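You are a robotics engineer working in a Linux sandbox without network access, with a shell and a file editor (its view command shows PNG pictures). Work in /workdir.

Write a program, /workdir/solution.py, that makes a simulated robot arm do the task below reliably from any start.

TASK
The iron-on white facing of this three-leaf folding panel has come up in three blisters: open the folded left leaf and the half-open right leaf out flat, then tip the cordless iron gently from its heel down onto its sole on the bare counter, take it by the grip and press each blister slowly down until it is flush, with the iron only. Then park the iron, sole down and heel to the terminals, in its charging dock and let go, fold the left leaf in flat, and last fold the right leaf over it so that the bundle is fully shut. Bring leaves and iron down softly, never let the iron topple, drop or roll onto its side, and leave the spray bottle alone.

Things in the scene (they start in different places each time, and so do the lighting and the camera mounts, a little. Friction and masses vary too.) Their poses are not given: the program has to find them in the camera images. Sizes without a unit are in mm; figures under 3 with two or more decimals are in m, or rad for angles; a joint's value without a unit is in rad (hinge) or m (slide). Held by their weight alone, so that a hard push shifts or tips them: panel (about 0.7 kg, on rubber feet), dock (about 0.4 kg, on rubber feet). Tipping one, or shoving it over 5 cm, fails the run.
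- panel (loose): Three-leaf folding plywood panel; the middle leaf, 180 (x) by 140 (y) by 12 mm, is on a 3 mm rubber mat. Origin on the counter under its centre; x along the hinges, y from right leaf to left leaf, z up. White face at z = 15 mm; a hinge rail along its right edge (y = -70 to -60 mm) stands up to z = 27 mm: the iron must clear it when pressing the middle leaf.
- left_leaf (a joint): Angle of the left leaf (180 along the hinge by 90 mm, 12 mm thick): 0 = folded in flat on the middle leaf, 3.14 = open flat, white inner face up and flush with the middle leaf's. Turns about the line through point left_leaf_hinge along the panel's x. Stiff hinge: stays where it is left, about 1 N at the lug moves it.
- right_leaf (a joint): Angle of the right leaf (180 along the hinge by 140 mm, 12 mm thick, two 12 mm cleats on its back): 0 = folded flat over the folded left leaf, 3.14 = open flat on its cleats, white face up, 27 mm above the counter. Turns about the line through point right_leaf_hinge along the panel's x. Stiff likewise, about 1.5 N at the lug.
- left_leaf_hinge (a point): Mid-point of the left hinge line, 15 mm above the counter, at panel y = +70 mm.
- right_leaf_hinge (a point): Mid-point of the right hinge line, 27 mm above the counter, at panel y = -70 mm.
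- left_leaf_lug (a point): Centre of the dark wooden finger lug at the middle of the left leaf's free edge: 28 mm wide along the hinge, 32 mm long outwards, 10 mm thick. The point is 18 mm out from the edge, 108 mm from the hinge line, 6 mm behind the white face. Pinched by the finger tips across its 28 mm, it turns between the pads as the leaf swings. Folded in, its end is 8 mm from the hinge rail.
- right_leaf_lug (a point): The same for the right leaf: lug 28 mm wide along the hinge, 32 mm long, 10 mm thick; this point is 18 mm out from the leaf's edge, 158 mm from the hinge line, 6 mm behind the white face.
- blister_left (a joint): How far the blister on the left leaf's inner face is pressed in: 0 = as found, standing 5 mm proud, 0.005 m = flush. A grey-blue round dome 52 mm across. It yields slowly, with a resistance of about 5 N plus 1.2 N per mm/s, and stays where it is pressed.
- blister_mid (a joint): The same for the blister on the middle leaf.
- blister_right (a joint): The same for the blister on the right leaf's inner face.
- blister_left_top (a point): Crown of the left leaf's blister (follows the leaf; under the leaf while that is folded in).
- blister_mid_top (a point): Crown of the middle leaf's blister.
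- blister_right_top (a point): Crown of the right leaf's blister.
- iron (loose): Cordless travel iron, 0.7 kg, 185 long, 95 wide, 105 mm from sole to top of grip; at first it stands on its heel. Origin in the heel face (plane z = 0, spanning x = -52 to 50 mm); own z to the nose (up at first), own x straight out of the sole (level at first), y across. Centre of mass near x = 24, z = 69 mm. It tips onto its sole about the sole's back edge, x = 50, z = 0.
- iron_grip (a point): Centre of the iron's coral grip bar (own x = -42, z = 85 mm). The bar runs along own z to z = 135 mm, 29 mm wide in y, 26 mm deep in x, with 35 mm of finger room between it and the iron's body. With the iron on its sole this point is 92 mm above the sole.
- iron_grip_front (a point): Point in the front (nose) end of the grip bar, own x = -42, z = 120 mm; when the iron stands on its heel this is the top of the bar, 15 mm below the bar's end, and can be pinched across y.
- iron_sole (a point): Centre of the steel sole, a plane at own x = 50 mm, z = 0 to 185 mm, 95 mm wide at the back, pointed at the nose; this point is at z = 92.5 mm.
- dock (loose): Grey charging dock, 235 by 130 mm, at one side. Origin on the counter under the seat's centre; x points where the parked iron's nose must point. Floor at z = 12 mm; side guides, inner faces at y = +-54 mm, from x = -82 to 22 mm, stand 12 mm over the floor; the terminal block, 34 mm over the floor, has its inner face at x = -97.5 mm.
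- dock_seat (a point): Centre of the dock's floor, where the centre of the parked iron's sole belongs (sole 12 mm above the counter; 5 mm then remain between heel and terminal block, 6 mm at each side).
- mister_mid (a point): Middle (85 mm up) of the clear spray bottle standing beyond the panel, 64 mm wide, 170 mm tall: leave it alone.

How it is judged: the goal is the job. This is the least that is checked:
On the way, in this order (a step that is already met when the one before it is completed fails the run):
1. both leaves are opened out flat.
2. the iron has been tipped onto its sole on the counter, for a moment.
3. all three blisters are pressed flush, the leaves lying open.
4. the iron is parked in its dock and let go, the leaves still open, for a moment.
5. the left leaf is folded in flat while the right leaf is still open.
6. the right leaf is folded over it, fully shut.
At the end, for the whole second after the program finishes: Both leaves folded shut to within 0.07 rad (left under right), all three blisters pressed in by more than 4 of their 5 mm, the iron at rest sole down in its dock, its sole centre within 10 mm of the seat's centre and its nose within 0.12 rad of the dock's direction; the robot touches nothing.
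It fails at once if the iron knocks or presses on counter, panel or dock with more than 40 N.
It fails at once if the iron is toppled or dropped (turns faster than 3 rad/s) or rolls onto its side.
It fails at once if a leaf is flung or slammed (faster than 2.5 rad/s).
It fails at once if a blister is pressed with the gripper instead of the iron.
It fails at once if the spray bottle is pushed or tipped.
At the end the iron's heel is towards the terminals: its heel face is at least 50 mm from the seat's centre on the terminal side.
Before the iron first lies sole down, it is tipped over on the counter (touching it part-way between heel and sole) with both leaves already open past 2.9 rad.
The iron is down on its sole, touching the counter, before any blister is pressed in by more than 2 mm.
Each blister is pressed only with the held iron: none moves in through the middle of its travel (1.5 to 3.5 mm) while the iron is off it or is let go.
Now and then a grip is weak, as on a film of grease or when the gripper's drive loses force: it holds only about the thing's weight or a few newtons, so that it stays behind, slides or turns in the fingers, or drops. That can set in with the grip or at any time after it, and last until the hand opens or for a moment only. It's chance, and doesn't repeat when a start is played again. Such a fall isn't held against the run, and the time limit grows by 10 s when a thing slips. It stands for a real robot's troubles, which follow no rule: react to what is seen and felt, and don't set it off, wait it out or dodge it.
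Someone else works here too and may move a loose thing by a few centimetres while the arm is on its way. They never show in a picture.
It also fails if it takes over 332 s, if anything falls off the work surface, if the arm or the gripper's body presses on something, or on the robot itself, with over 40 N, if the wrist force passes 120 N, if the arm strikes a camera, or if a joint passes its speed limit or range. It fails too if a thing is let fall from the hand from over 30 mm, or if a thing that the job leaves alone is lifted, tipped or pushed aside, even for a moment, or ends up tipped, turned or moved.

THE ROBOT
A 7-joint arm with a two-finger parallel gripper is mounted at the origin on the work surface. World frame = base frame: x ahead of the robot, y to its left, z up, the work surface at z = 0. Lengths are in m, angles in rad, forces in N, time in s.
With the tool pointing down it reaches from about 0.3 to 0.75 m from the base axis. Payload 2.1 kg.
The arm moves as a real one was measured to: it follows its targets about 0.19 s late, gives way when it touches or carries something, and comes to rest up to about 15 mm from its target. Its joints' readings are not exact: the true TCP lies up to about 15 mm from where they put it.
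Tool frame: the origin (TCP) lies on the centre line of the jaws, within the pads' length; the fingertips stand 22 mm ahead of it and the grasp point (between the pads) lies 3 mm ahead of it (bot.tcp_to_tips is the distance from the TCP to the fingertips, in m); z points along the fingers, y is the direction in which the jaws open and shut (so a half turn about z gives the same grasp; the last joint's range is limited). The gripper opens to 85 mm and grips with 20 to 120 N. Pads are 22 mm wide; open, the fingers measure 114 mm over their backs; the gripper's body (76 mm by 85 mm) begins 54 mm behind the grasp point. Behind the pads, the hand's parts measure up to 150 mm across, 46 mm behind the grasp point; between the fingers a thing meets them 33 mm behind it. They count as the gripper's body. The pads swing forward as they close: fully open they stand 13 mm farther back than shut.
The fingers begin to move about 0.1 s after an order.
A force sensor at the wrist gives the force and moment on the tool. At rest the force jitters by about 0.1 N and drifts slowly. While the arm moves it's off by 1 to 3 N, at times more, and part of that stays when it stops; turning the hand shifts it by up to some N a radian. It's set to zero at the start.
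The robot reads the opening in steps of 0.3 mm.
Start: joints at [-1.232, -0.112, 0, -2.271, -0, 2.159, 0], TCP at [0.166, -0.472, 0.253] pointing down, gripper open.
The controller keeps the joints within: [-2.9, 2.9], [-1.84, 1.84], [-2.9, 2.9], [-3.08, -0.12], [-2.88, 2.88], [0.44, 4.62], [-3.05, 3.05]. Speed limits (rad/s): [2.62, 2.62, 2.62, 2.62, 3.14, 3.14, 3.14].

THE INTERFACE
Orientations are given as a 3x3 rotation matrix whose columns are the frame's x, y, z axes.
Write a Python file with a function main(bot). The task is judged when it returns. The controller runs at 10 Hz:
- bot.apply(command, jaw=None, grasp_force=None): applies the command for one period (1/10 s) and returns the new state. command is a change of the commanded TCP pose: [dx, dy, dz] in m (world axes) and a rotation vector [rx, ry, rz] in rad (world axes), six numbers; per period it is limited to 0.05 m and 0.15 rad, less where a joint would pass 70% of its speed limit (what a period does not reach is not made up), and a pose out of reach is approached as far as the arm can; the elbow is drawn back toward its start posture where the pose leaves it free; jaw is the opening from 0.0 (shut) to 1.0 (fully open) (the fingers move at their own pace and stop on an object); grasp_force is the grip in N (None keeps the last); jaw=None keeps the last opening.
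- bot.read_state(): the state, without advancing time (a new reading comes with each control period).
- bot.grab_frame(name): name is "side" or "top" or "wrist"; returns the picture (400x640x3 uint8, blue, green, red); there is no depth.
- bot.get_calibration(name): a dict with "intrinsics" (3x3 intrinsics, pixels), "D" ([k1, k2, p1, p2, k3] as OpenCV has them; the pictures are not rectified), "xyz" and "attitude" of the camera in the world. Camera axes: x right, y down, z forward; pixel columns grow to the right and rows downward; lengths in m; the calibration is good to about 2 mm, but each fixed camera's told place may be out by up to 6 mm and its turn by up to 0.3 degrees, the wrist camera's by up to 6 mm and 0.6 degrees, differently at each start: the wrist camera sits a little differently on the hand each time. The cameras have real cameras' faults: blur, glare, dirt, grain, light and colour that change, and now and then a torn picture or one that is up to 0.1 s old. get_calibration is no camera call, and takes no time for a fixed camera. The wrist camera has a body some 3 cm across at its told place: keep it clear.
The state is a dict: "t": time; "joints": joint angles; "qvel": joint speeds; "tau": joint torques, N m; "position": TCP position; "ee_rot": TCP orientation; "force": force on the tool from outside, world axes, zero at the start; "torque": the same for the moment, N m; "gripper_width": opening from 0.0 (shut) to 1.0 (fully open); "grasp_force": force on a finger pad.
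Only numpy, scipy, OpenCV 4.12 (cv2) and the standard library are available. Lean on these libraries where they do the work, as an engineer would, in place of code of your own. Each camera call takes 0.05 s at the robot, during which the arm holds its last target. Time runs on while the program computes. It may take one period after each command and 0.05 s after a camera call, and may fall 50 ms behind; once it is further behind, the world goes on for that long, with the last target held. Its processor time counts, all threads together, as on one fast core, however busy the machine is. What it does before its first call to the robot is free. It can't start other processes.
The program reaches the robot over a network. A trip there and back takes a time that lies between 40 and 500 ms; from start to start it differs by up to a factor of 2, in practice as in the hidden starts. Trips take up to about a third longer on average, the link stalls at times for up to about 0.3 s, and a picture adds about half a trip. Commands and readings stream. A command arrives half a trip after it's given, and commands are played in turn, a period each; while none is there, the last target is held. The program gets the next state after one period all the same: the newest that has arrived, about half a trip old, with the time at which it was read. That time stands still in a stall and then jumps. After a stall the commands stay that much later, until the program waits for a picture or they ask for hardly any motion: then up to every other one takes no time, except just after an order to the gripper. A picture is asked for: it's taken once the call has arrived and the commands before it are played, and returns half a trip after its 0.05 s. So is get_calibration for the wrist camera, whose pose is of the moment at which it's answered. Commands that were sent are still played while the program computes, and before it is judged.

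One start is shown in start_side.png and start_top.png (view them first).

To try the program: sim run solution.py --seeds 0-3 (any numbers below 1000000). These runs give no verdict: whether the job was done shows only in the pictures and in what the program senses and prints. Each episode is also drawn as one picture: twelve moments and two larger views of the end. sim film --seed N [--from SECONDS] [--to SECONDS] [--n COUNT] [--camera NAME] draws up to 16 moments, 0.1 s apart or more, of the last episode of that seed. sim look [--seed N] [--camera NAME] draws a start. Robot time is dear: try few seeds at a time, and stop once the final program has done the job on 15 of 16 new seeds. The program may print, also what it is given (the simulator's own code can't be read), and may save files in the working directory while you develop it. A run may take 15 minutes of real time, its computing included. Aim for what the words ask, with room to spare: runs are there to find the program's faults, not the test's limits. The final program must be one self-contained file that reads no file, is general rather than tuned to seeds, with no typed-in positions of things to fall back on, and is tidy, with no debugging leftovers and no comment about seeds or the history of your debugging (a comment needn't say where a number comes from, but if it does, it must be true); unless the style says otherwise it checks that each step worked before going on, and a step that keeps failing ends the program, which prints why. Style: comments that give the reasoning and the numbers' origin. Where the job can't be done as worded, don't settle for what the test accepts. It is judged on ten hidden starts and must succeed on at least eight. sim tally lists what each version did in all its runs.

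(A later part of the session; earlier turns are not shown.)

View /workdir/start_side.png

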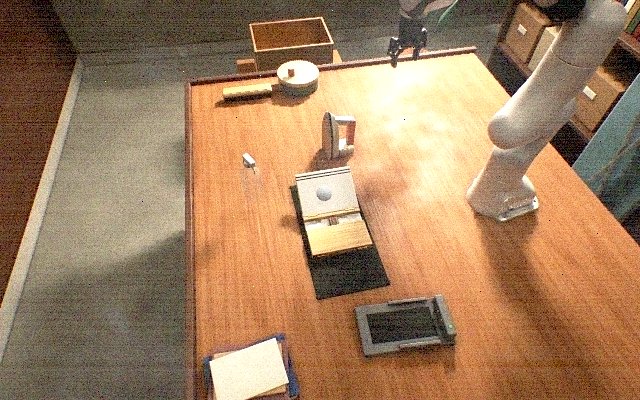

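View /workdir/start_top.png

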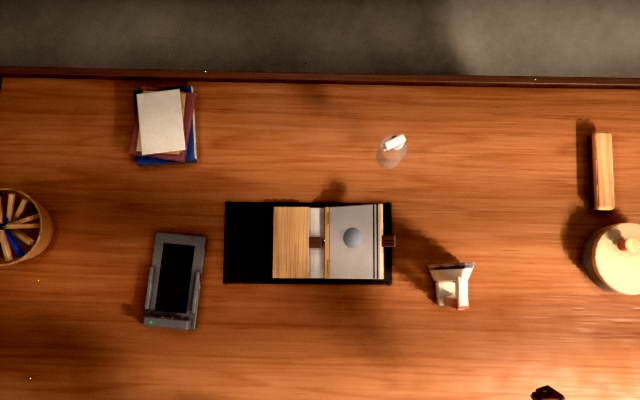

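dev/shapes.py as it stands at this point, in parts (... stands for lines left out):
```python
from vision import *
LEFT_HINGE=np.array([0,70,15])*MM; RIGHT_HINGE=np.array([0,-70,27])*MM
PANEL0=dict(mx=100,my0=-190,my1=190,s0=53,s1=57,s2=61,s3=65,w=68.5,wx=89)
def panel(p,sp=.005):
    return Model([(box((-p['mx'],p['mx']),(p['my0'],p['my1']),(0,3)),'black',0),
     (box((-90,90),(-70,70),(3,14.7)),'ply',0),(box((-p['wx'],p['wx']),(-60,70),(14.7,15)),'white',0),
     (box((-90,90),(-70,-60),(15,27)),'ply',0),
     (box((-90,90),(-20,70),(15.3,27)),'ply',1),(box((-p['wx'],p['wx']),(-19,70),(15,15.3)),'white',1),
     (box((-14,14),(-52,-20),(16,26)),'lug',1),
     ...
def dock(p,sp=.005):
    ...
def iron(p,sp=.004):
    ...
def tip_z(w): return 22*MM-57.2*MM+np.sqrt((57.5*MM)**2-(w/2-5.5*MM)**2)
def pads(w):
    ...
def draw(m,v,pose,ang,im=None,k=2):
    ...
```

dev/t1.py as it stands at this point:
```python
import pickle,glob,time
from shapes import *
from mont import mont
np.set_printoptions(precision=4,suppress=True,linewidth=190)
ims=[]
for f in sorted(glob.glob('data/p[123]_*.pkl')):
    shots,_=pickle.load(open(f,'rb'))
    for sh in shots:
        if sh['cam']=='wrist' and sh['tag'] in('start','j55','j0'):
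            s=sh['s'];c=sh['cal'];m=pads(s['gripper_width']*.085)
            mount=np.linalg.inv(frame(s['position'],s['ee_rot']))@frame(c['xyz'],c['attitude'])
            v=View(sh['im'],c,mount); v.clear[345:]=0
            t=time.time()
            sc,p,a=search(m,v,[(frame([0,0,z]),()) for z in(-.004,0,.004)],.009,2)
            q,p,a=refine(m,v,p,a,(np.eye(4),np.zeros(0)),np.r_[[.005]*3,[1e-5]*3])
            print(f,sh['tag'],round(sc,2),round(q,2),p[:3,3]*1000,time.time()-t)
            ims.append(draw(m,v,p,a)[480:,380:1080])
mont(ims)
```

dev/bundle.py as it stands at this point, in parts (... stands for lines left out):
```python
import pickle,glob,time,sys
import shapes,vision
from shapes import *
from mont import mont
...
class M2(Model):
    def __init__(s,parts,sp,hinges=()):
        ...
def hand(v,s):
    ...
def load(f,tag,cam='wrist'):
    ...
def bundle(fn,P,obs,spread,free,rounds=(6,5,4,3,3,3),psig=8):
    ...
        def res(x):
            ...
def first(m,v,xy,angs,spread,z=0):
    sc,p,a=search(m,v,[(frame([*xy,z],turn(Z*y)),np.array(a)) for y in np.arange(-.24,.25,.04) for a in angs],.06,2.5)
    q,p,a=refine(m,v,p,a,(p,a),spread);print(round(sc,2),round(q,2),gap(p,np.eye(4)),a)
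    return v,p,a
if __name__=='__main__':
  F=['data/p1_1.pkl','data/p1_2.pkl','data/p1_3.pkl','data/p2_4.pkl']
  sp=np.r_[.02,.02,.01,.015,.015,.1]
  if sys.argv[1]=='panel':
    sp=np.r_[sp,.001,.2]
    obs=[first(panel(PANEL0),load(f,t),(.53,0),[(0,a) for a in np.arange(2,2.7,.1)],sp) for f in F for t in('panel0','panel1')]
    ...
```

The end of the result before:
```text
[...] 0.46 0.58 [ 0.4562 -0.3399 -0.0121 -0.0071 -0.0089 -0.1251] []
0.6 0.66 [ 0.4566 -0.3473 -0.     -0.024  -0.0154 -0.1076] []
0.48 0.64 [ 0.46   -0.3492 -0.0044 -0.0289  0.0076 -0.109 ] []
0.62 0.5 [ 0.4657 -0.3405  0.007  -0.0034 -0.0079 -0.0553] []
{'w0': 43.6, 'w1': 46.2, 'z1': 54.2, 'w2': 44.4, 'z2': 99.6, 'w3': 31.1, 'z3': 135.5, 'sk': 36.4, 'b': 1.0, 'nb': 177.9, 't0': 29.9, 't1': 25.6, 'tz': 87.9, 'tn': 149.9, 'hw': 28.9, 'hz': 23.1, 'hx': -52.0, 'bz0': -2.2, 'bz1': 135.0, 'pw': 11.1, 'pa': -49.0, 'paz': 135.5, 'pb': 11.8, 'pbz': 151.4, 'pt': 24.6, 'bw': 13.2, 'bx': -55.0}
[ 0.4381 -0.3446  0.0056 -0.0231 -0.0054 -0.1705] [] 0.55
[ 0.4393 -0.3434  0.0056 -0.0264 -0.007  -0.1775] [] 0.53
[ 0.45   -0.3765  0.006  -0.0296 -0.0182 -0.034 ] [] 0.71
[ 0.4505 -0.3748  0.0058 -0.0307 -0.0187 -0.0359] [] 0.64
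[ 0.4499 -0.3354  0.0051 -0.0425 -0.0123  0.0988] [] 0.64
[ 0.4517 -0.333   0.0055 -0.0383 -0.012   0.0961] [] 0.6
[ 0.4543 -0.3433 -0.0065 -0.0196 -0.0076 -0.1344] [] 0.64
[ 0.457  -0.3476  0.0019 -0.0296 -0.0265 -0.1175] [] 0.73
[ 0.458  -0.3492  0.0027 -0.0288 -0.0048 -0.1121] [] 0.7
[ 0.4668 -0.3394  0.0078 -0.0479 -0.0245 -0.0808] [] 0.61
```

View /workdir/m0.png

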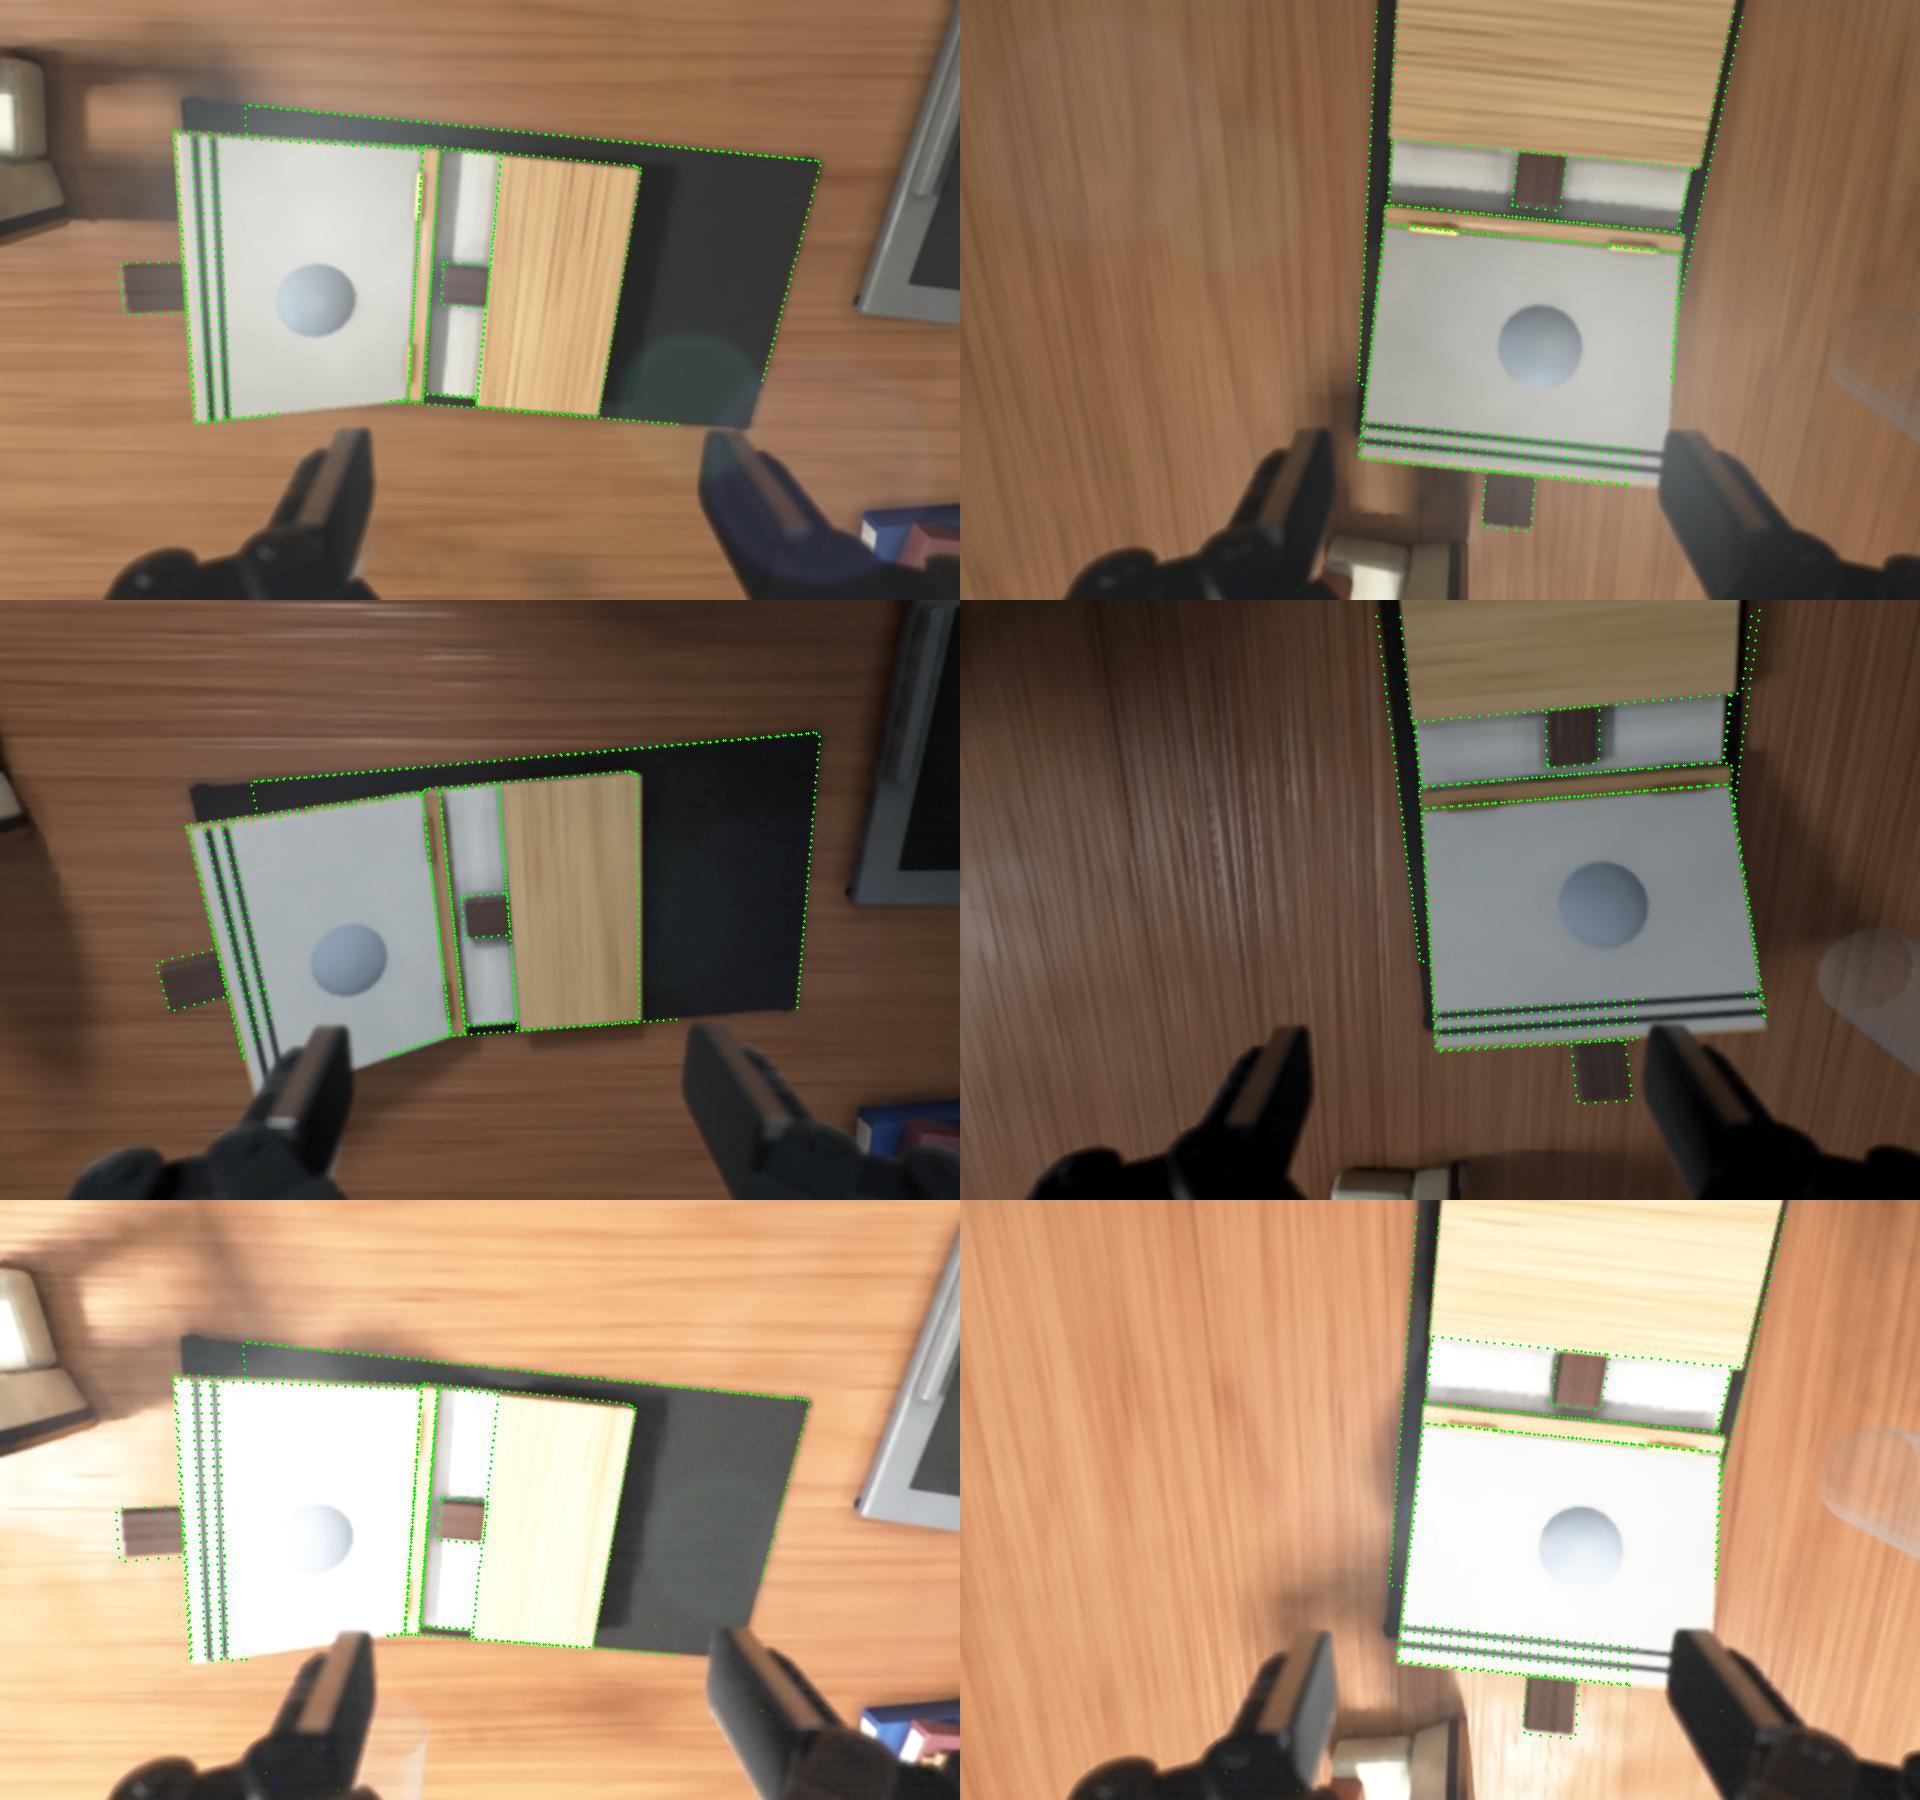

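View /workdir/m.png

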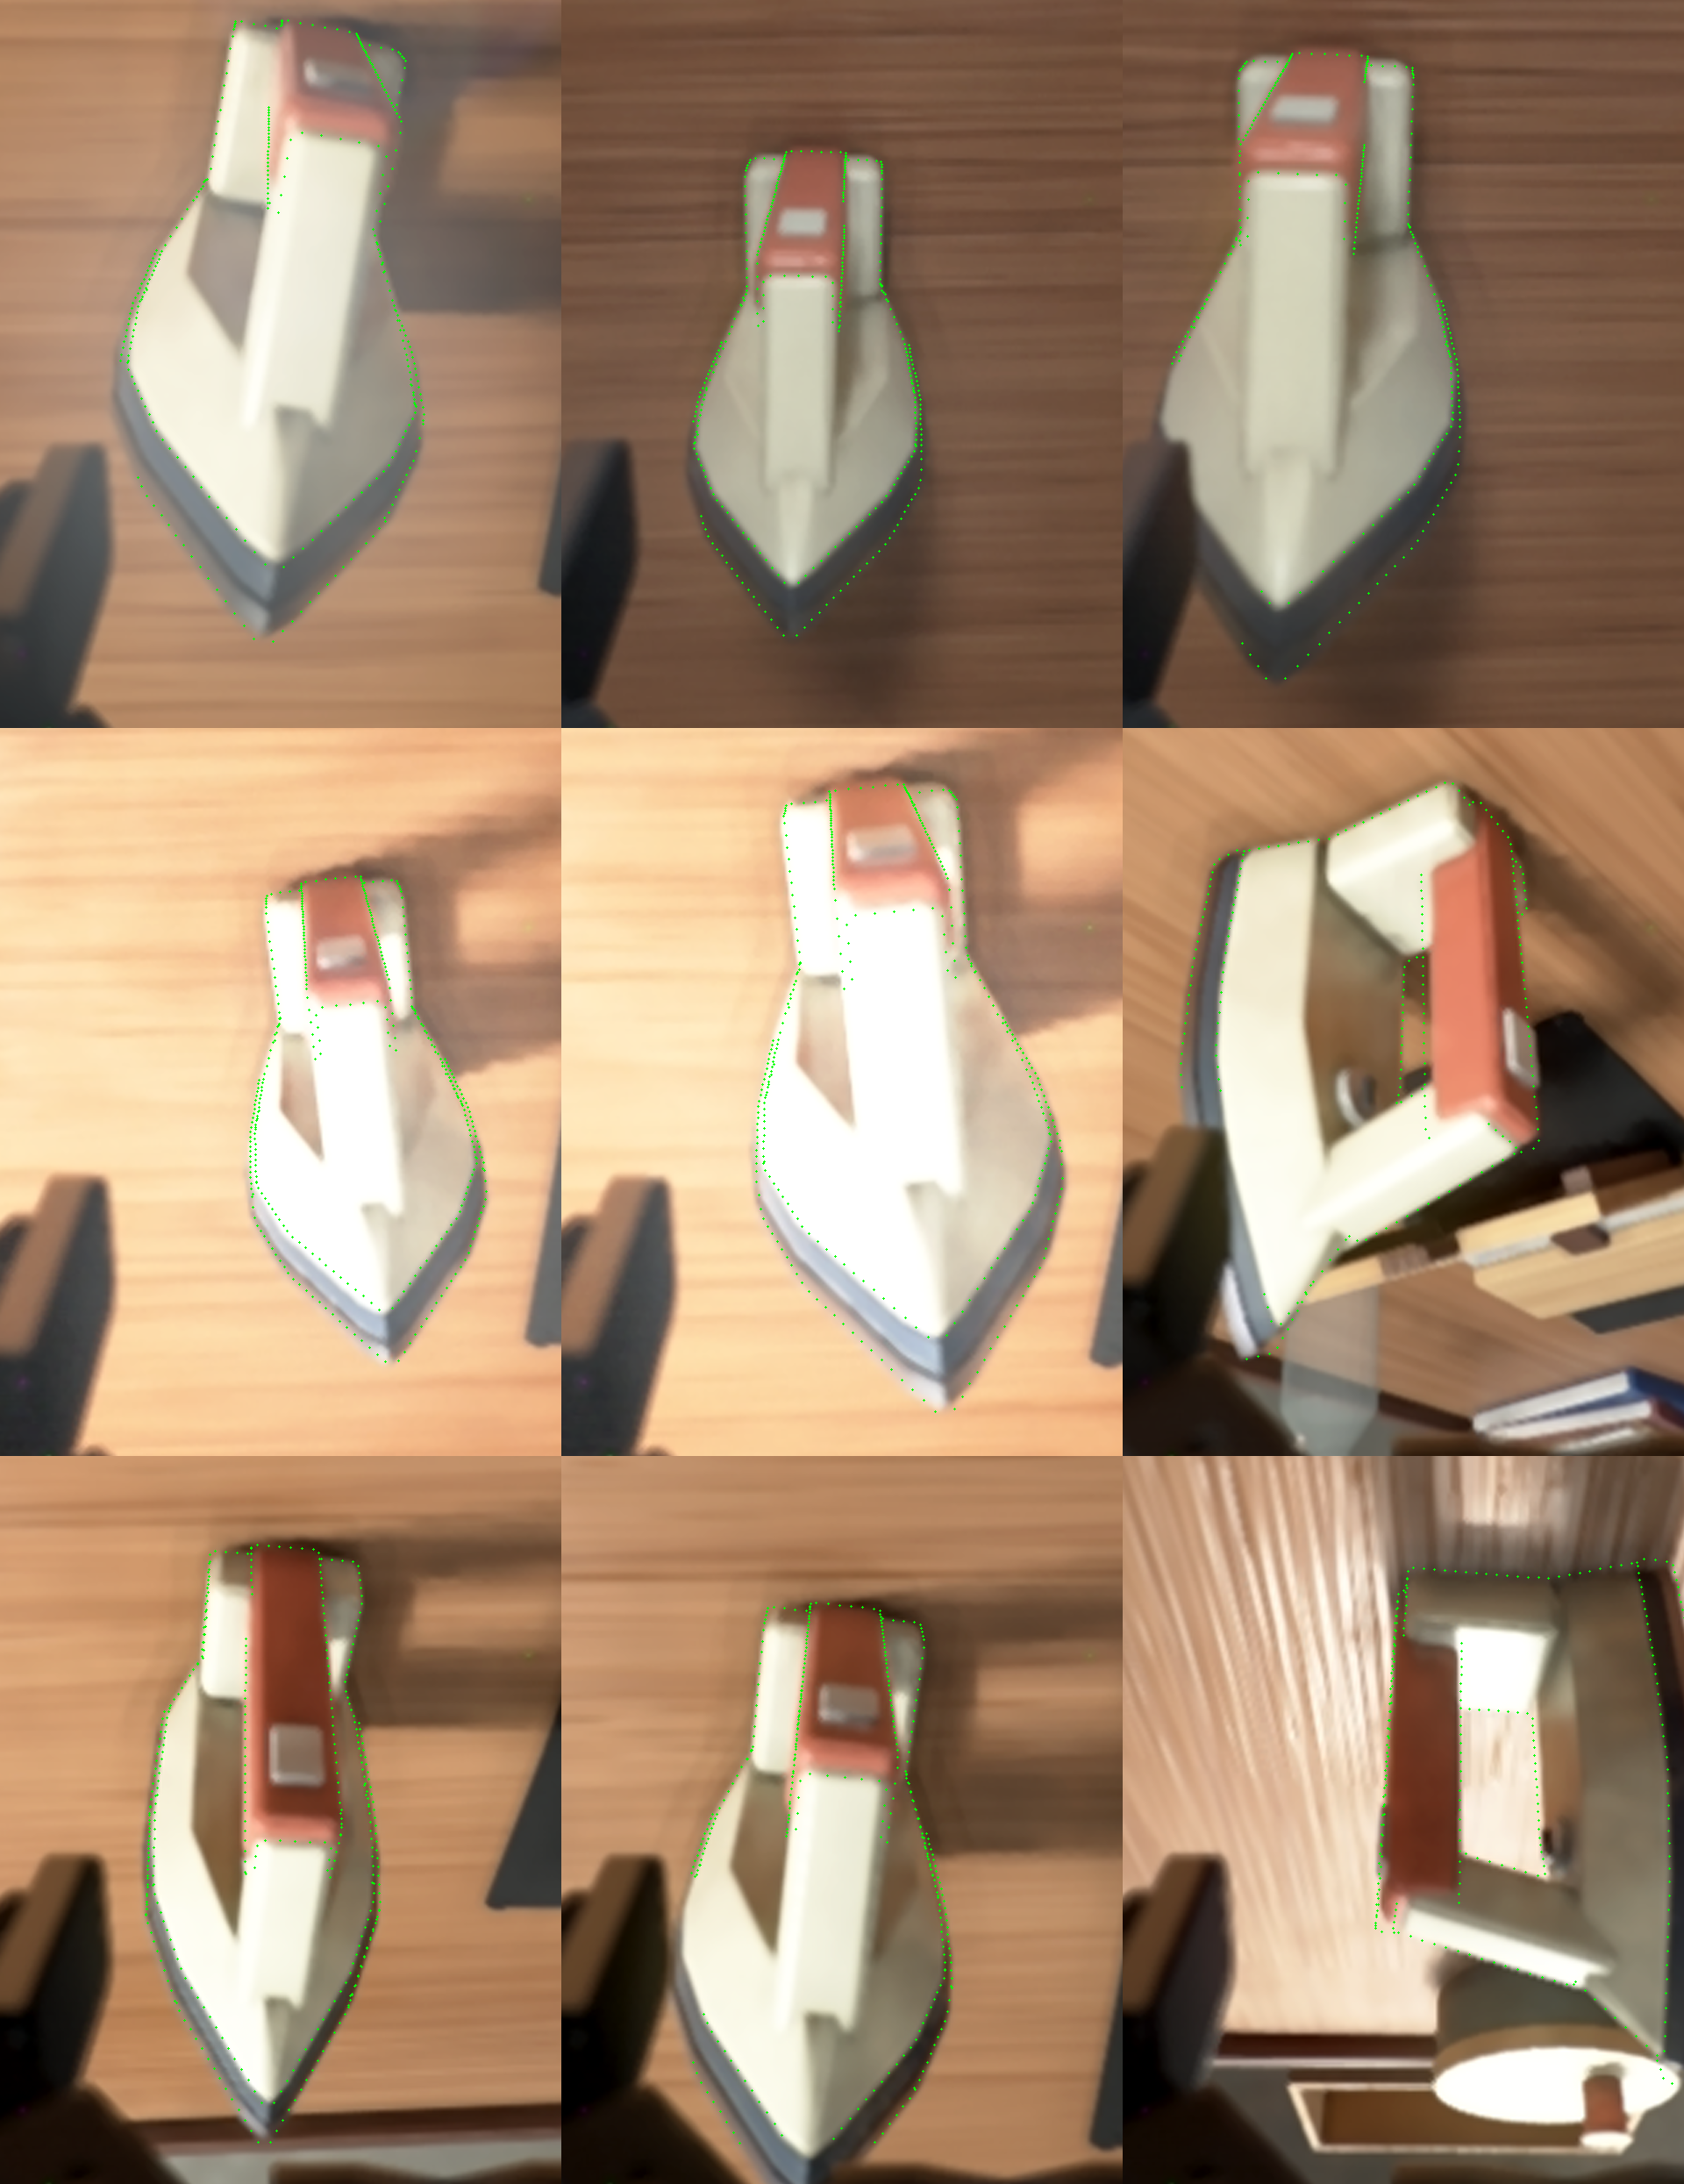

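```bash
cd /workdir; python3 - <<'E'
s=open('dev/shapes.py').read()
s=s.replace("PANEL0=dict(mx=100,my0=-190,my1=190,s0=53,s1=57,s2=61,s3=65,w=68.5,wx=89)","PANEL0=dict(mx=105,my0=-222,my1=198,s0=49,s1=52.5,s2=58,s3=61.5,w=69,wx=89)")
s=s.replace("def draw(","""PAD0=dict(t=6.5,b=13,bz=5,bx=8,g=0,x0=-11,x1=11,dz=0,sw=0)
def pads2(p,w):
    z=tip_z(w)/MM+p['dz']-p['sw']*(w/.085)**2; w=w/MM+p['g']
    return Model([(box((p['x0'],p['x1']),(s*w/2,s*(w/2+p['t'])),(z-37,z)),'black',0) for s in(-1,1)]+[(box((-p['bx'],p['bx']),(s*(w/2+p['t']),s*(w/2+p['b'])),(z-37,z-p['bz'])),'black',0) for s in(-1,1)],.001)
def draw(""")
open('dev/shapes.py','w').write(s)
E
sed -i 's/np.arange(2,2.7,.1)/np.arange(2.5,2.9,.05)/' dev/bundle.py; python3 dev/bundle.py panel
cat > dev/t2.py <<'E'
from bundle import *
O=pickle.load(open('data/panel.obs','rb'))
def lev(s,p):
    E=turn(np.cross(p[:3,2],Z)); return s['position']+E@(p[:3,3]-s['position']),E@s['ee_rot']
for i in range(4):
    (a,Ra),(b,Rb)=lev(O[2*i][0],O[2*i][2]),lev(O[2*i+1][0],O[2*i+1][2])
    d=np.linalg.solve((Ra-Rb)[:2,:2],(a-b)[:2]); print('apparent shift of things in tool frame',d*1000,'z',a[2]*1000,b[2]*1000)
ims=[]
for f,g in zip(sorted(glob.glob('data/p[123]_*.pkl')),[(5.5,-.8,1),(4,4.3,-1),(4.3,-1.6,-2.8),(-1,0,4),(4.8,-1.6,2)]):
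    shots,_=pickle.load(open(f,'rb'))
    for sh in shots:
        if sh['cam']=='wrist' and sh['tag'] in('start','j55','j0'):
            s=sh['s'];c=sh['cal'];m=pads2(PAD0,s['gripper_width']*.085)
            mount=np.linalg.inv(frame(s['position'],s['ee_rot']))@frame(c['xyz'],c['attitude'])
            v=View(sh['im'],c,mount); v.clear[360:]=0
            v.hide(np.array(box((-30,-5),(-80,80),(-17,-40)))*MM)
            sc,p,a=search(m,v,[(frame([0,0,z]),()) for z in(-.006,-.003,0,.003,.006)],.009,2)
            q,p,a=refine(m,v,p,a,(np.eye(4),np.zeros(0)),np.r_[[.005]*3,[1e-5]*3])
            print(f,sh['tag'],round(sc,2),round(q,2),p[:3,3]*1000)
            ims.append(draw(m,v,p,a)[480:,380:1080])
mont(ims[:12])
E
python3 dev/t2.py
```

View /workdir/m.png

```text
0.73 0.78 [ 0.5446  0.0065  0.0069 -0.005  -0.0198 -0.0838] [-0.      2.7482]
0.74 0.79 [ 0.5401 -0.0016  0.0047 -0.0069 -0.0251 -0.0831] [0.    2.731]
0.72 0.79 [ 0.5613  0.0211  0.0061  0.0025 -0.0317  0.0961] [0.     2.6554]
0.76 0.7 [ 0.5498  0.0235  0.007  -0.0046 -0.0196  0.0982] [0.     2.6541]
0.48 0.72 [ 0.5696  0.0041  0.0108 -0.0257 -0.027  -0.093 ] [0.     2.7117]
0.53 0.7 [ 0.5635 -0.0005  0.0078 -0.0082 -0.0146 -0.0887] [-0.      2.6819]
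0.73 0.75 [ 0.5873  0.0135  0.0046 -0.0138 -0.0245 -0.0737] [-0.      2.7109]
0.66 0.69 [ 0.5886  0.0141  0.0026 -0.0049 -0.0325 -0.0762] [0.    2.736]
{'mx': 104.7, 'my0': -220.6, 'my1': 198.0, 's0': 48.7, 's1': 52.2, 's2': 57.6, 's3': 61.3, 'w': 69.1, 'wx': 89.0}
[ 0.5443  0.0065  0.0074 -0.0072 -0.0212 -0.0832] [-0.0008  2.7545] 0.78
[ 0.54   -0.0017  0.0053 -0.0146 -0.0263 -0.0825] [0.0006 2.7525] 0.8
[ 0.561   0.0211  0.0068 -0.0013 -0.0299  0.0968] [0.0014 2.7339] 0.8
[ 0.5498  0.0232  0.0067 -0.018  -0.022   0.0985] [0.0002 2.6767] 0.71
[ 0.5692  0.0041  0.0115 -0.0306 -0.0284 -0.093 ] [-0.0003  2.711 ] 0.73
[ 0.5634 -0.0006  0.0084 -0.0171 -0.0135 -0.0889] [-0.0011  2.7098] 0.7
[ 0.5868  0.0134  0.0052 -0.0166 -0.0293 -0.0733] [-0.0001  2.6905] 0.73
[ 0.5885  0.0147  0.0035 -0.0233 -0.038  -0.0745] [0.0007 2.8414] 0.68
apparent shift of things in tool frame [ 5.6673 -0.7626] z 6.609084617158811 5.529947778541933
apparent shift of things in tool frame [0.8419 7.3566] z 5.000533672019303 7.378927044321748
apparent shift of things in tool frame [ 5.3323 -3.9533] z 10.052667638683566 8.999576257496255
apparent shift of things in tool frame [-1.3158  1.9286] z 1.7824178534809887 0.3572765933210209
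Traceback (most recent call last):
  File "/workdir/dev/t2.py", line 18, in <module>
    q,p,a=refine(m,v,p,a,(np.eye(4),np.zeros(0)),np.r_[[.005]*3,[1e-5]*3])
          ~~~~~~^^^^^^^^^^^^^^^^^^^^^^^^^^^^^^^^^^^^^^^^^^^^^^^^^^^^^^^^^^
  File "/workdir/dev/vision.py", line 226, in refine
    x = np.r_[gap(pose, prior[0]), np.subtract(angles, prior[1])] / spread
              ~~~^^^^^^^^^^^^^^^^
  File "/workdir/dev/vision.py", line 34, in gap
    return np.r_[pose[:3, 3] - start[:3, 3],
                 ~~~~^^^^^^^
TypeError: 'NoneType' object is not subscriptable
```

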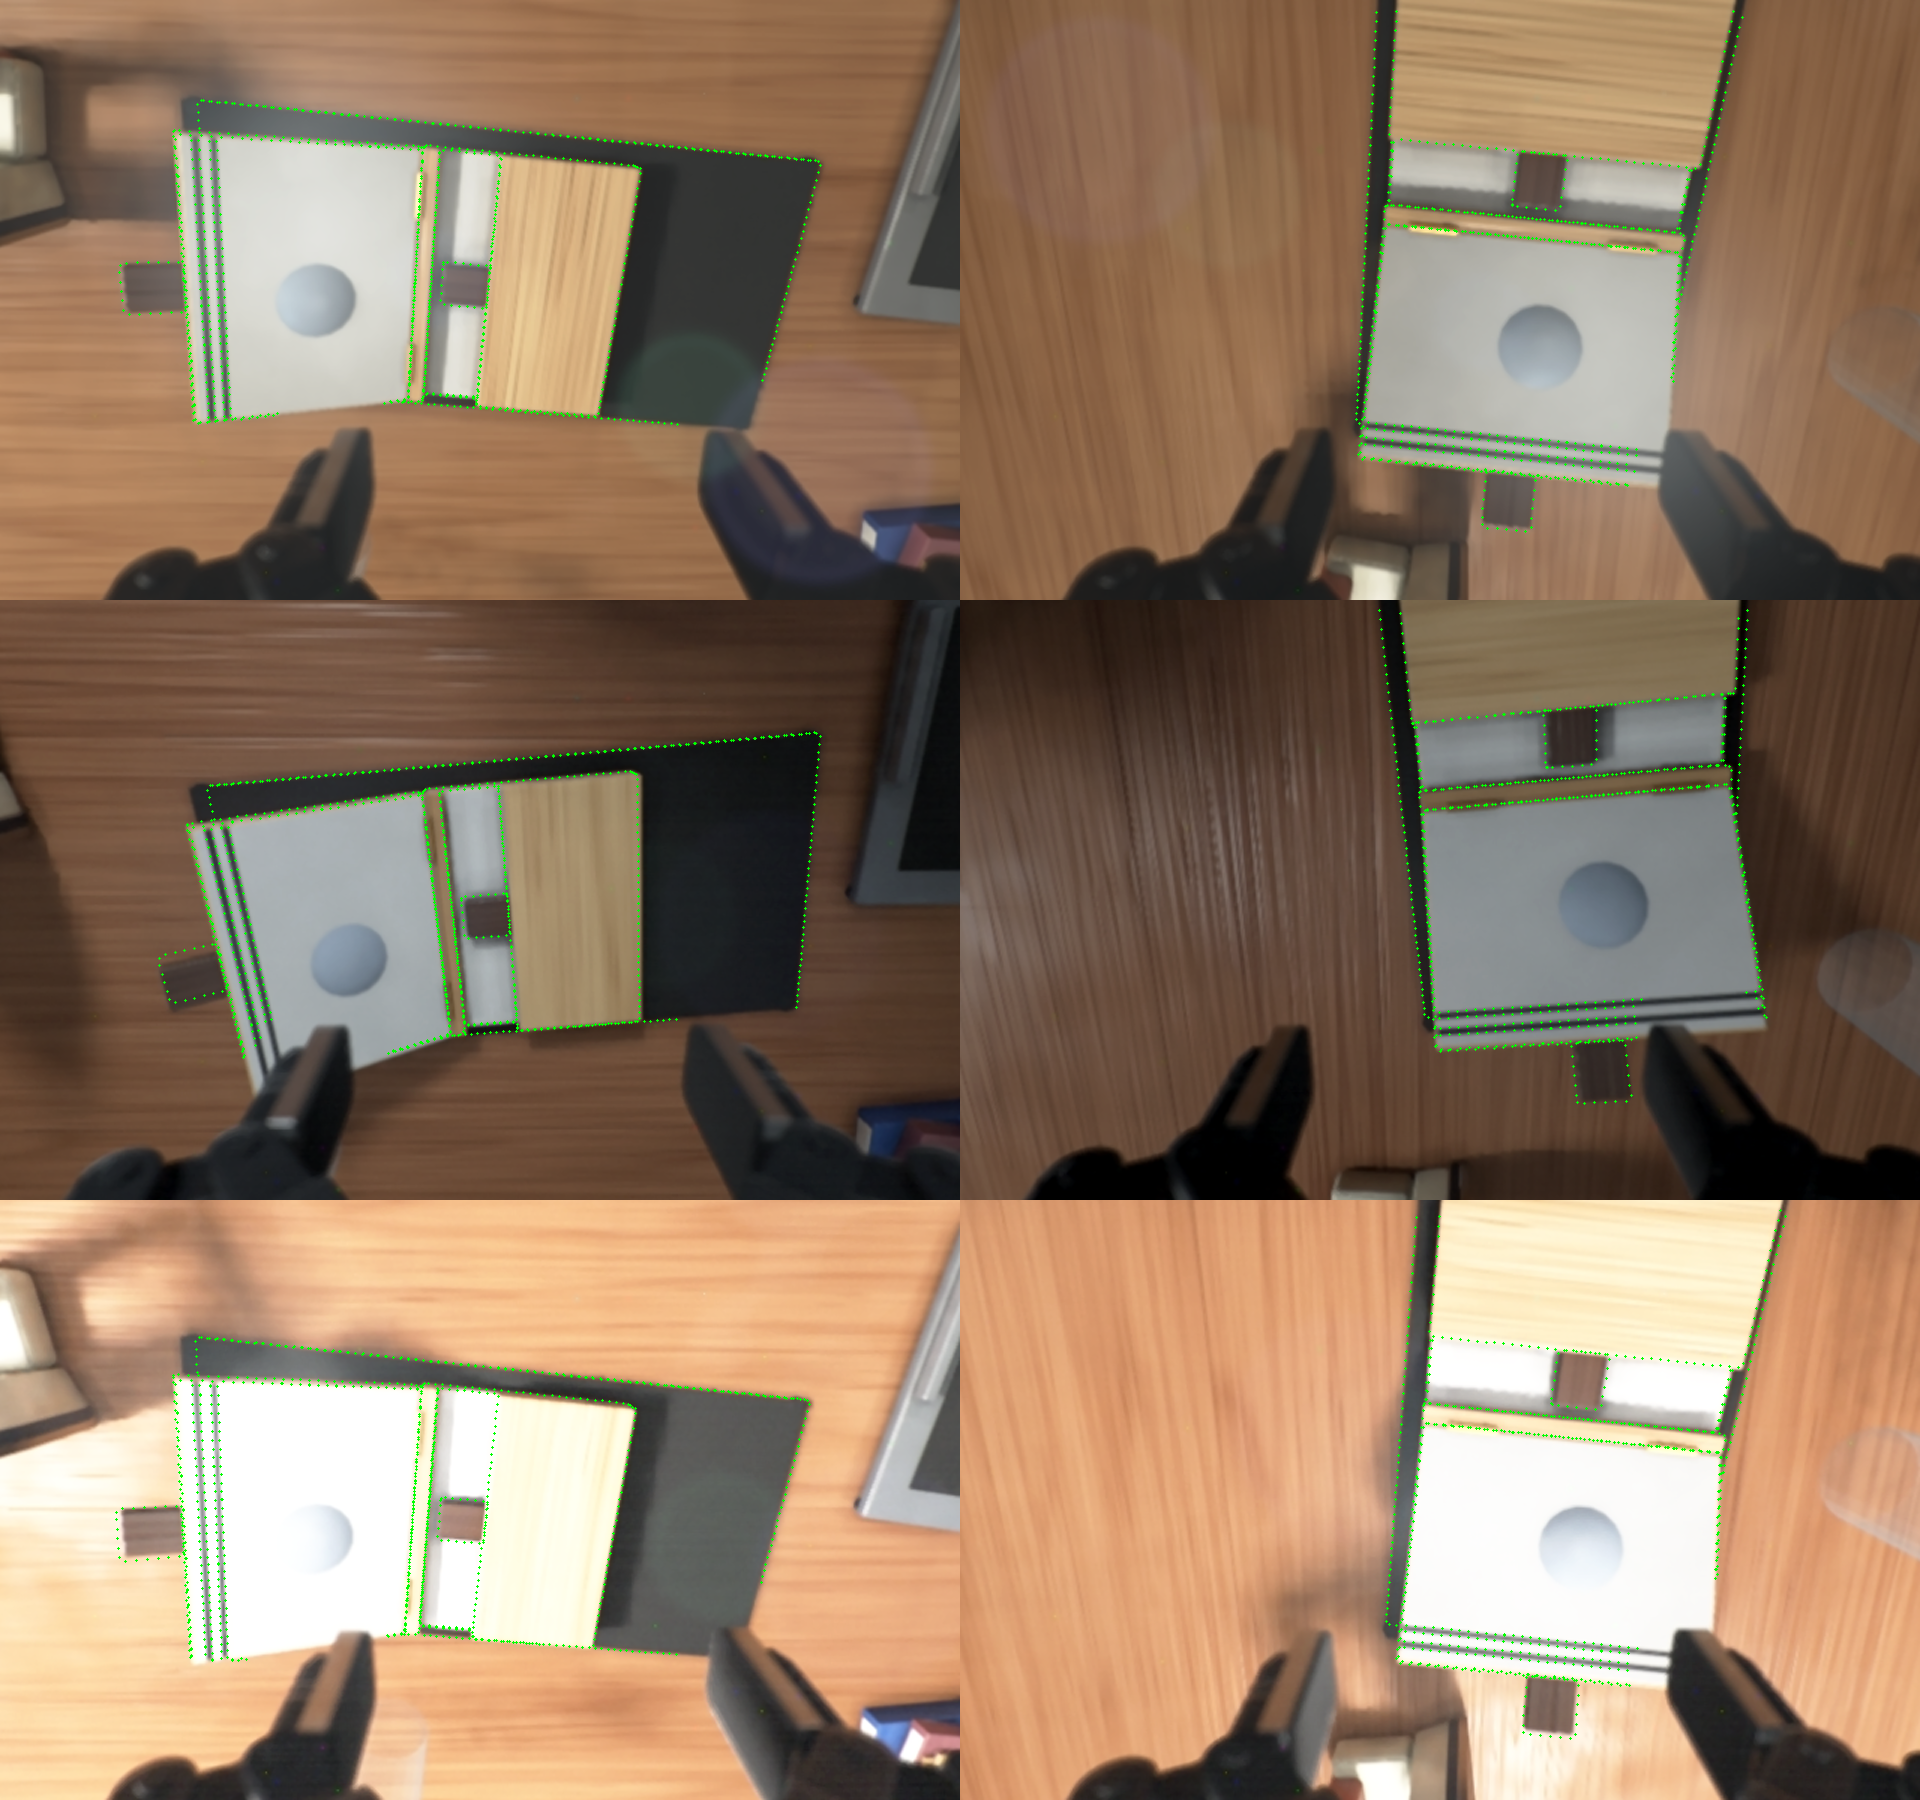

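```bash
cd /workdir; sed -i 's/my0=-222/my0=-230/' dev/shapes.py; python3 dev/bundle.py panel | tail -9
python3 - <<'E'
s=open('dev/t2.py').read()
s=s.replace("            v.hide(np.array(box((-30,-5),(-80,80),(-17,-40)))*MM)\n","            v.clear[{'start':345,'j55':325,'j0':315}[sh['tag']]:]=0\n")
s=s.replace("mont(ims[:12])","mont(ims[:9])")
open('dev/t2.py','w').write(s)
E
python3 dev/t2.py
```

View /workdir/m.png

```text
{'mx': 104.7, 'my0': -231.1, 'my1': 198.0, 's0': 48.7, 's1': 52.2, 's2': 57.6, 's3': 61.3, 'w': 69.1, 'wx': 89.0}
[ 0.5443  0.0065  0.0075 -0.0079 -0.0206 -0.0833] [-0.0009  2.7562] 0.78
[ 0.54   -0.0017  0.0053 -0.0154 -0.0263 -0.0825] [0.0006 2.7533] 0.8
[ 0.561   0.0211  0.0069 -0.0025 -0.0289  0.0967] [0.0014 2.7444] 0.8
[ 0.5499  0.0232  0.0067 -0.0202 -0.0222  0.0984] [0.0003 2.679 ] 0.71
[ 0.5692  0.0041  0.0115 -0.0294 -0.03   -0.0928] [-0.0003  2.7052] 0.73
[ 0.5634 -0.0006  0.0084 -0.0194 -0.0133 -0.0891] [-0.001   2.7144] 0.7
[ 0.5868  0.0134  0.0052 -0.0157 -0.0295 -0.0732] [-0.0001  2.6909] 0.74
[ 0.5885  0.0147  0.0035 -0.0233 -0.038  -0.0745] [0.0007 2.8467] 0.68
apparent shift of things in tool frame [ 5.7471 -0.6878] z 6.675767750235151 5.562481420227305
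apparent shift of things in tool frame [0.9529 7.5684] z 5.261035228314559 7.489146898458032
apparent shift of things in tool frame [ 4.6342 -3.8   ] z 9.902362886680837 9.161618432973418
apparent shift of things in tool frame [-1.4696  2.0488] z 1.7407896717967497 0.3475838387733132
data/p1_1.pkl start 0.76 0.72 [ 3.7875 -0.5257 -0.1073]
data/p1_1.pkl j55 0.76 0.59 [ 3.425  -0.4681 -3.7541]
data/p1_1.pkl j0 0.78 0.82 [ 0.3457 -0.01   -9.4873]
data/p1_2.pkl start 0.82 0.7 [ 1.4901  4.1732 -1.4457]
data/p1_2.pkl j55 0.82 0.71 [ 1.5735  4.095  -4.3447]
data/p1_2.pkl j0 0.81 0.74 [-0.7866  4.4444 -9.0716]
data/p1_3.pkl start 0.74 0.67 [ 2.4409 -1.8031 -2.7093]
data/p1_3.pkl j55 0.73 0.67 [ 2.5256 -1.7604 -5.8454]
data/p1_3.pkl j0 0.66 0.72 [ 1.2236 -1.4257 -8.4112]
data/p2_4.pkl start 0.88 0.71 [-1.7269 -0.0804  4.0654]
data/p2_4.pkl j55 0.86 0.57 [-1.9212  0.286   0.7908]
data/p2_4.pkl j0 0.78 0.69 [-4.8548  0.7616 -5.2323]
data/p3_5.pkl start 0.78 0.72 [ 4.202  -1.3742  0.8672]
data/p3_5.pkl j55 0.78 0.69 [ 4.3708 -1.4267 -1.1949]
data/p3_5.pkl j0 0.76 0.76 [ 2.5371 -1.1152 -5.0262]
```

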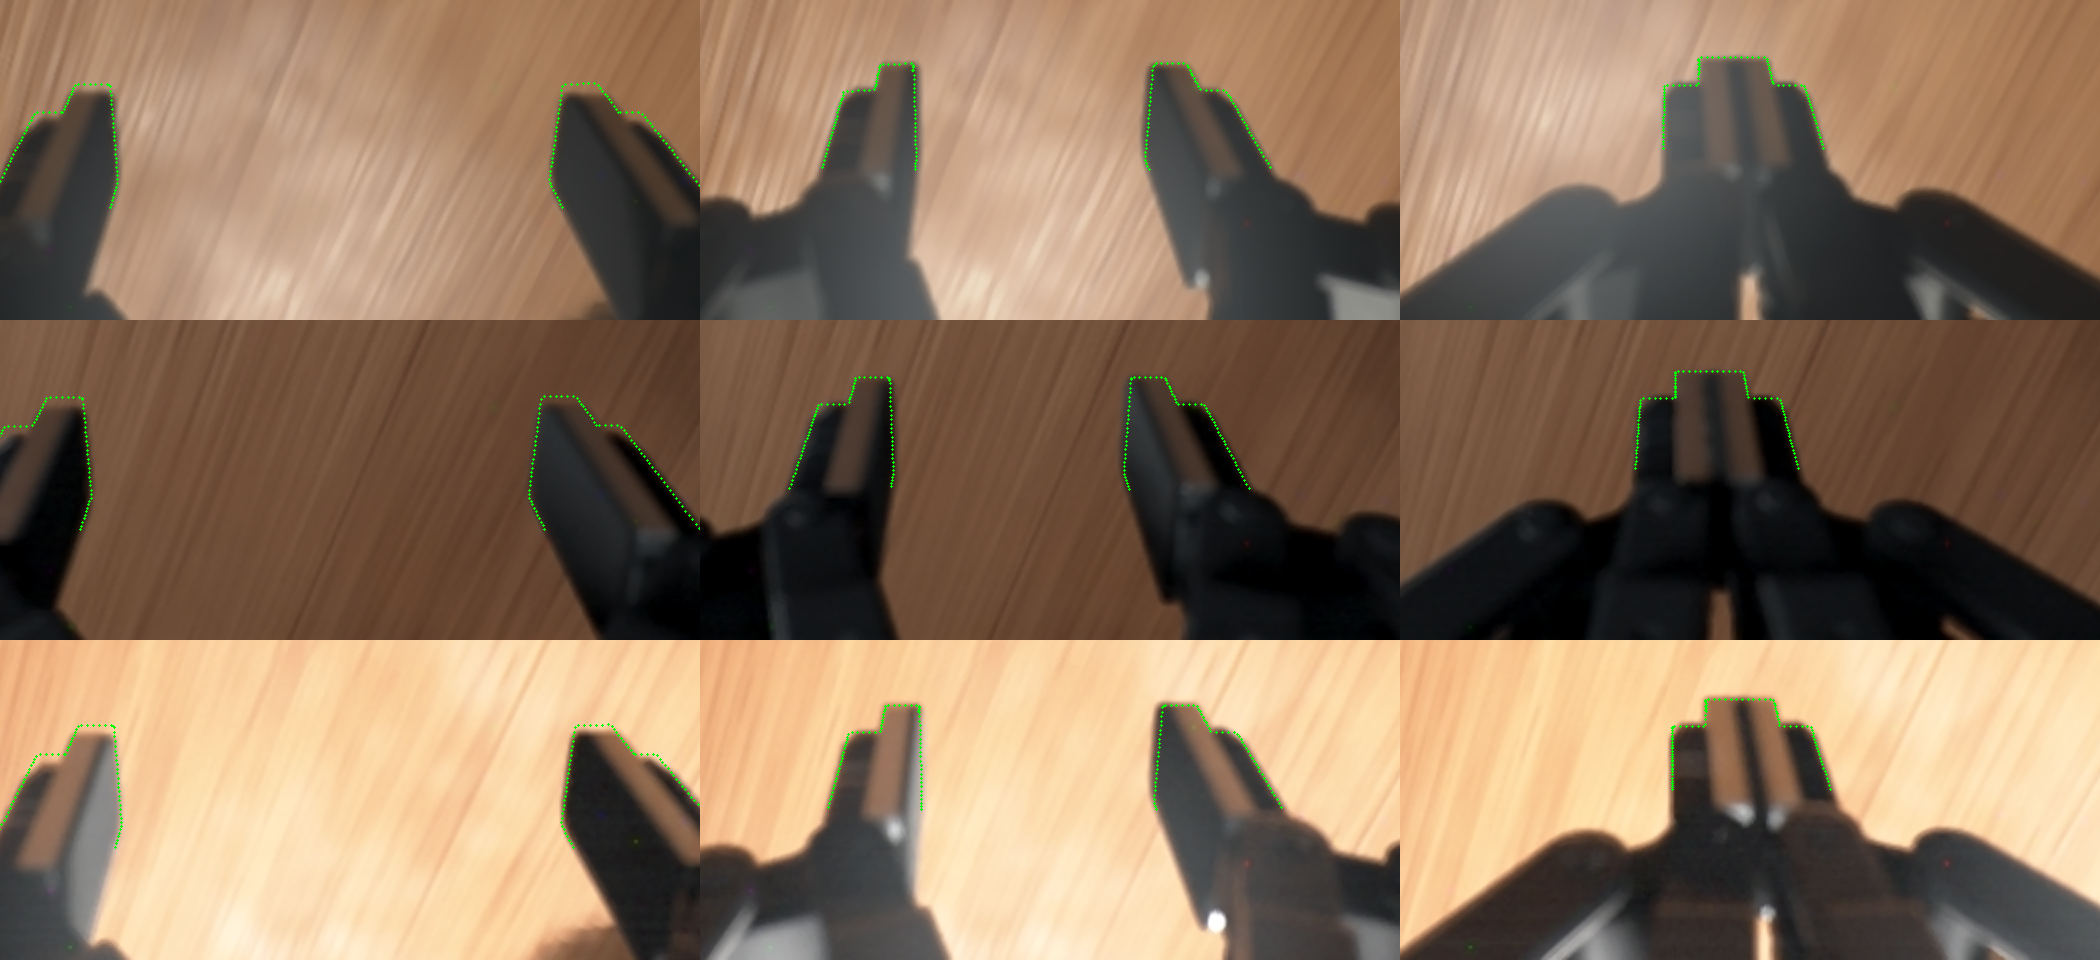

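```bash
cd /workdir; cat > dev/t3.py <<'E'
from bundle import *
P=dict(PAD0,x0=-10,x1=11,b=13.5,gm=0);free=['t','b','bz','bx','g','x0','x1','sw','gm']
obs=[];T=np.array([(4,-.5,-1),(1.5,4.2,-2),(2.5,-1.8,-3),(-1.7,0,3),(4.2,-1.4,0)])*MM
for i,f in enumerate(sorted(glob.glob('data/p[123]_*.pkl'))):
    for sh in pickle.load(open(f,'rb'))[0]:
        if sh['cam']=='wrist' and sh['tag'] in('start','j55','j0'):
            s=sh['s'];c=sh['cal']
            v=View(sh['im'],c,np.linalg.inv(frame(s['position'],s['ee_rot']))@frame(c['xyz'],c['attitude']))
            v.clear[{'start':352,'j55':325,'j0':315}[sh['tag']]-(15 if i==3 else 0):]=0
            obs.append((i,v,s['gripper_width']*.085,sh['tag']))
fn=lambda P,w,tag:pads2({**P,'g':P['g']+P['gm']*(tag=='j55')},w)
for rad in(7,6,5,4,3,3,3):
    D=[]
    for i,v,w,tag in obs:
        m=fn(P,w,tag);M2.light=True;dV=[fn({**P,k:P[k]+1},w,tag).V-m.V for k in free];M2.light=False
        ch,n,st=m.outline(v,frame(T[i]),());pt=m.points[ch];px=v.project(pt+T[i])
        D.append((i,v,pt,np.array([(d[m.A]*(1-m.U)+d[m.B]*m.U)[ch] for d in dV]),n,px,*find_edges(v,px,n,st,rad)))
    def res(x):
        r=[x[:len(free)]*.3,(x[len(free):]*100)]
        for i,v,pt,dP,n,px,off,w in D:
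            miss=((v.project(pt+np.tensordot(x[:len(free)],dP,1)+T[i]+x[len(free)+3*i:][:3])-px)*n).sum(1)-off
            r.append(miss*np.sqrt(w/(1+(miss/(rad/3))**2)))
        return np.concatenate(r)
    x=least_squares(res,np.zeros(len(free)+15),x_scale='jac').x
    for j,k in enumerate(free):P[k]+=x[j]
    T+=x[len(free):].reshape(5,3)
print({k:round(float(v),2) for k,v in P.items()});print(T*1000)
for i,v,w,tag in obs:
    m=fn(P,w,tag)
    sc,p,a=search(m,v,[(frame([0,0,z]),()) for z in(-.006,-.003,0,.003,.006)],.009,2)
    q,p,a=refine(m,v,p,a,(np.eye(4),np.zeros(0)),np.r_[[.005]*3,[1e-5]*3]);print(tag,round(q,2),(p[:3,3]-T[i])*1000)
E
python3 dev/t3.py
```

```text
{'t': 7.71, 'b': 13.85, 'bz': 5.8, 'bx': 7.38, 'g': -0.77, 'x0': -9.81, 'x1': 9.99, 'dz': 0.0, 'sw': -0.15, 'gm': -0.18}
[[ 3.717  -0.5672 -1.3228]
 [ 1.5304  4.194  -2.7441]
 [ 2.5673 -1.8265 -4.0132]
 [-1.8363  0.0922  2.649 ]
 [ 4.2193 -1.4347 -0.2335]]
start 0.9 [0.0653 0.0544 0.0388]
j55 0.9 [-0.0434 -0.0447 -0.0592]
j0 0.74 [-1.0948  0.1534 -1.9737]
start 0.85 [-0.0117 -0.0126  0.0349]
j55 0.86 [0.0275 0.0134 0.0496]
j0 0.71 [-0.2766  0.0073 -0.5321]
start 0.84 [-0.1311 -0.0248 -0.1886]
j55 0.73 [ 0.1066 -0.0153  0.2496]
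j0 0.66 [ 0.7051 -0.0624  1.1526]
start 0.82 [ 0.1549 -0.1292  0.0987]
j55 0.82 [-0.1237  0.0418 -0.1274]
j0 0.73 [-0.9495  0.2555 -1.775 ]
start 0.89 [-0.0733  0.1021 -0.1756]
j55 0.86 [ 0.0887 -0.0517  0.1717]
j0 0.74 [ 0.5778 -0.174   1.0655]
```

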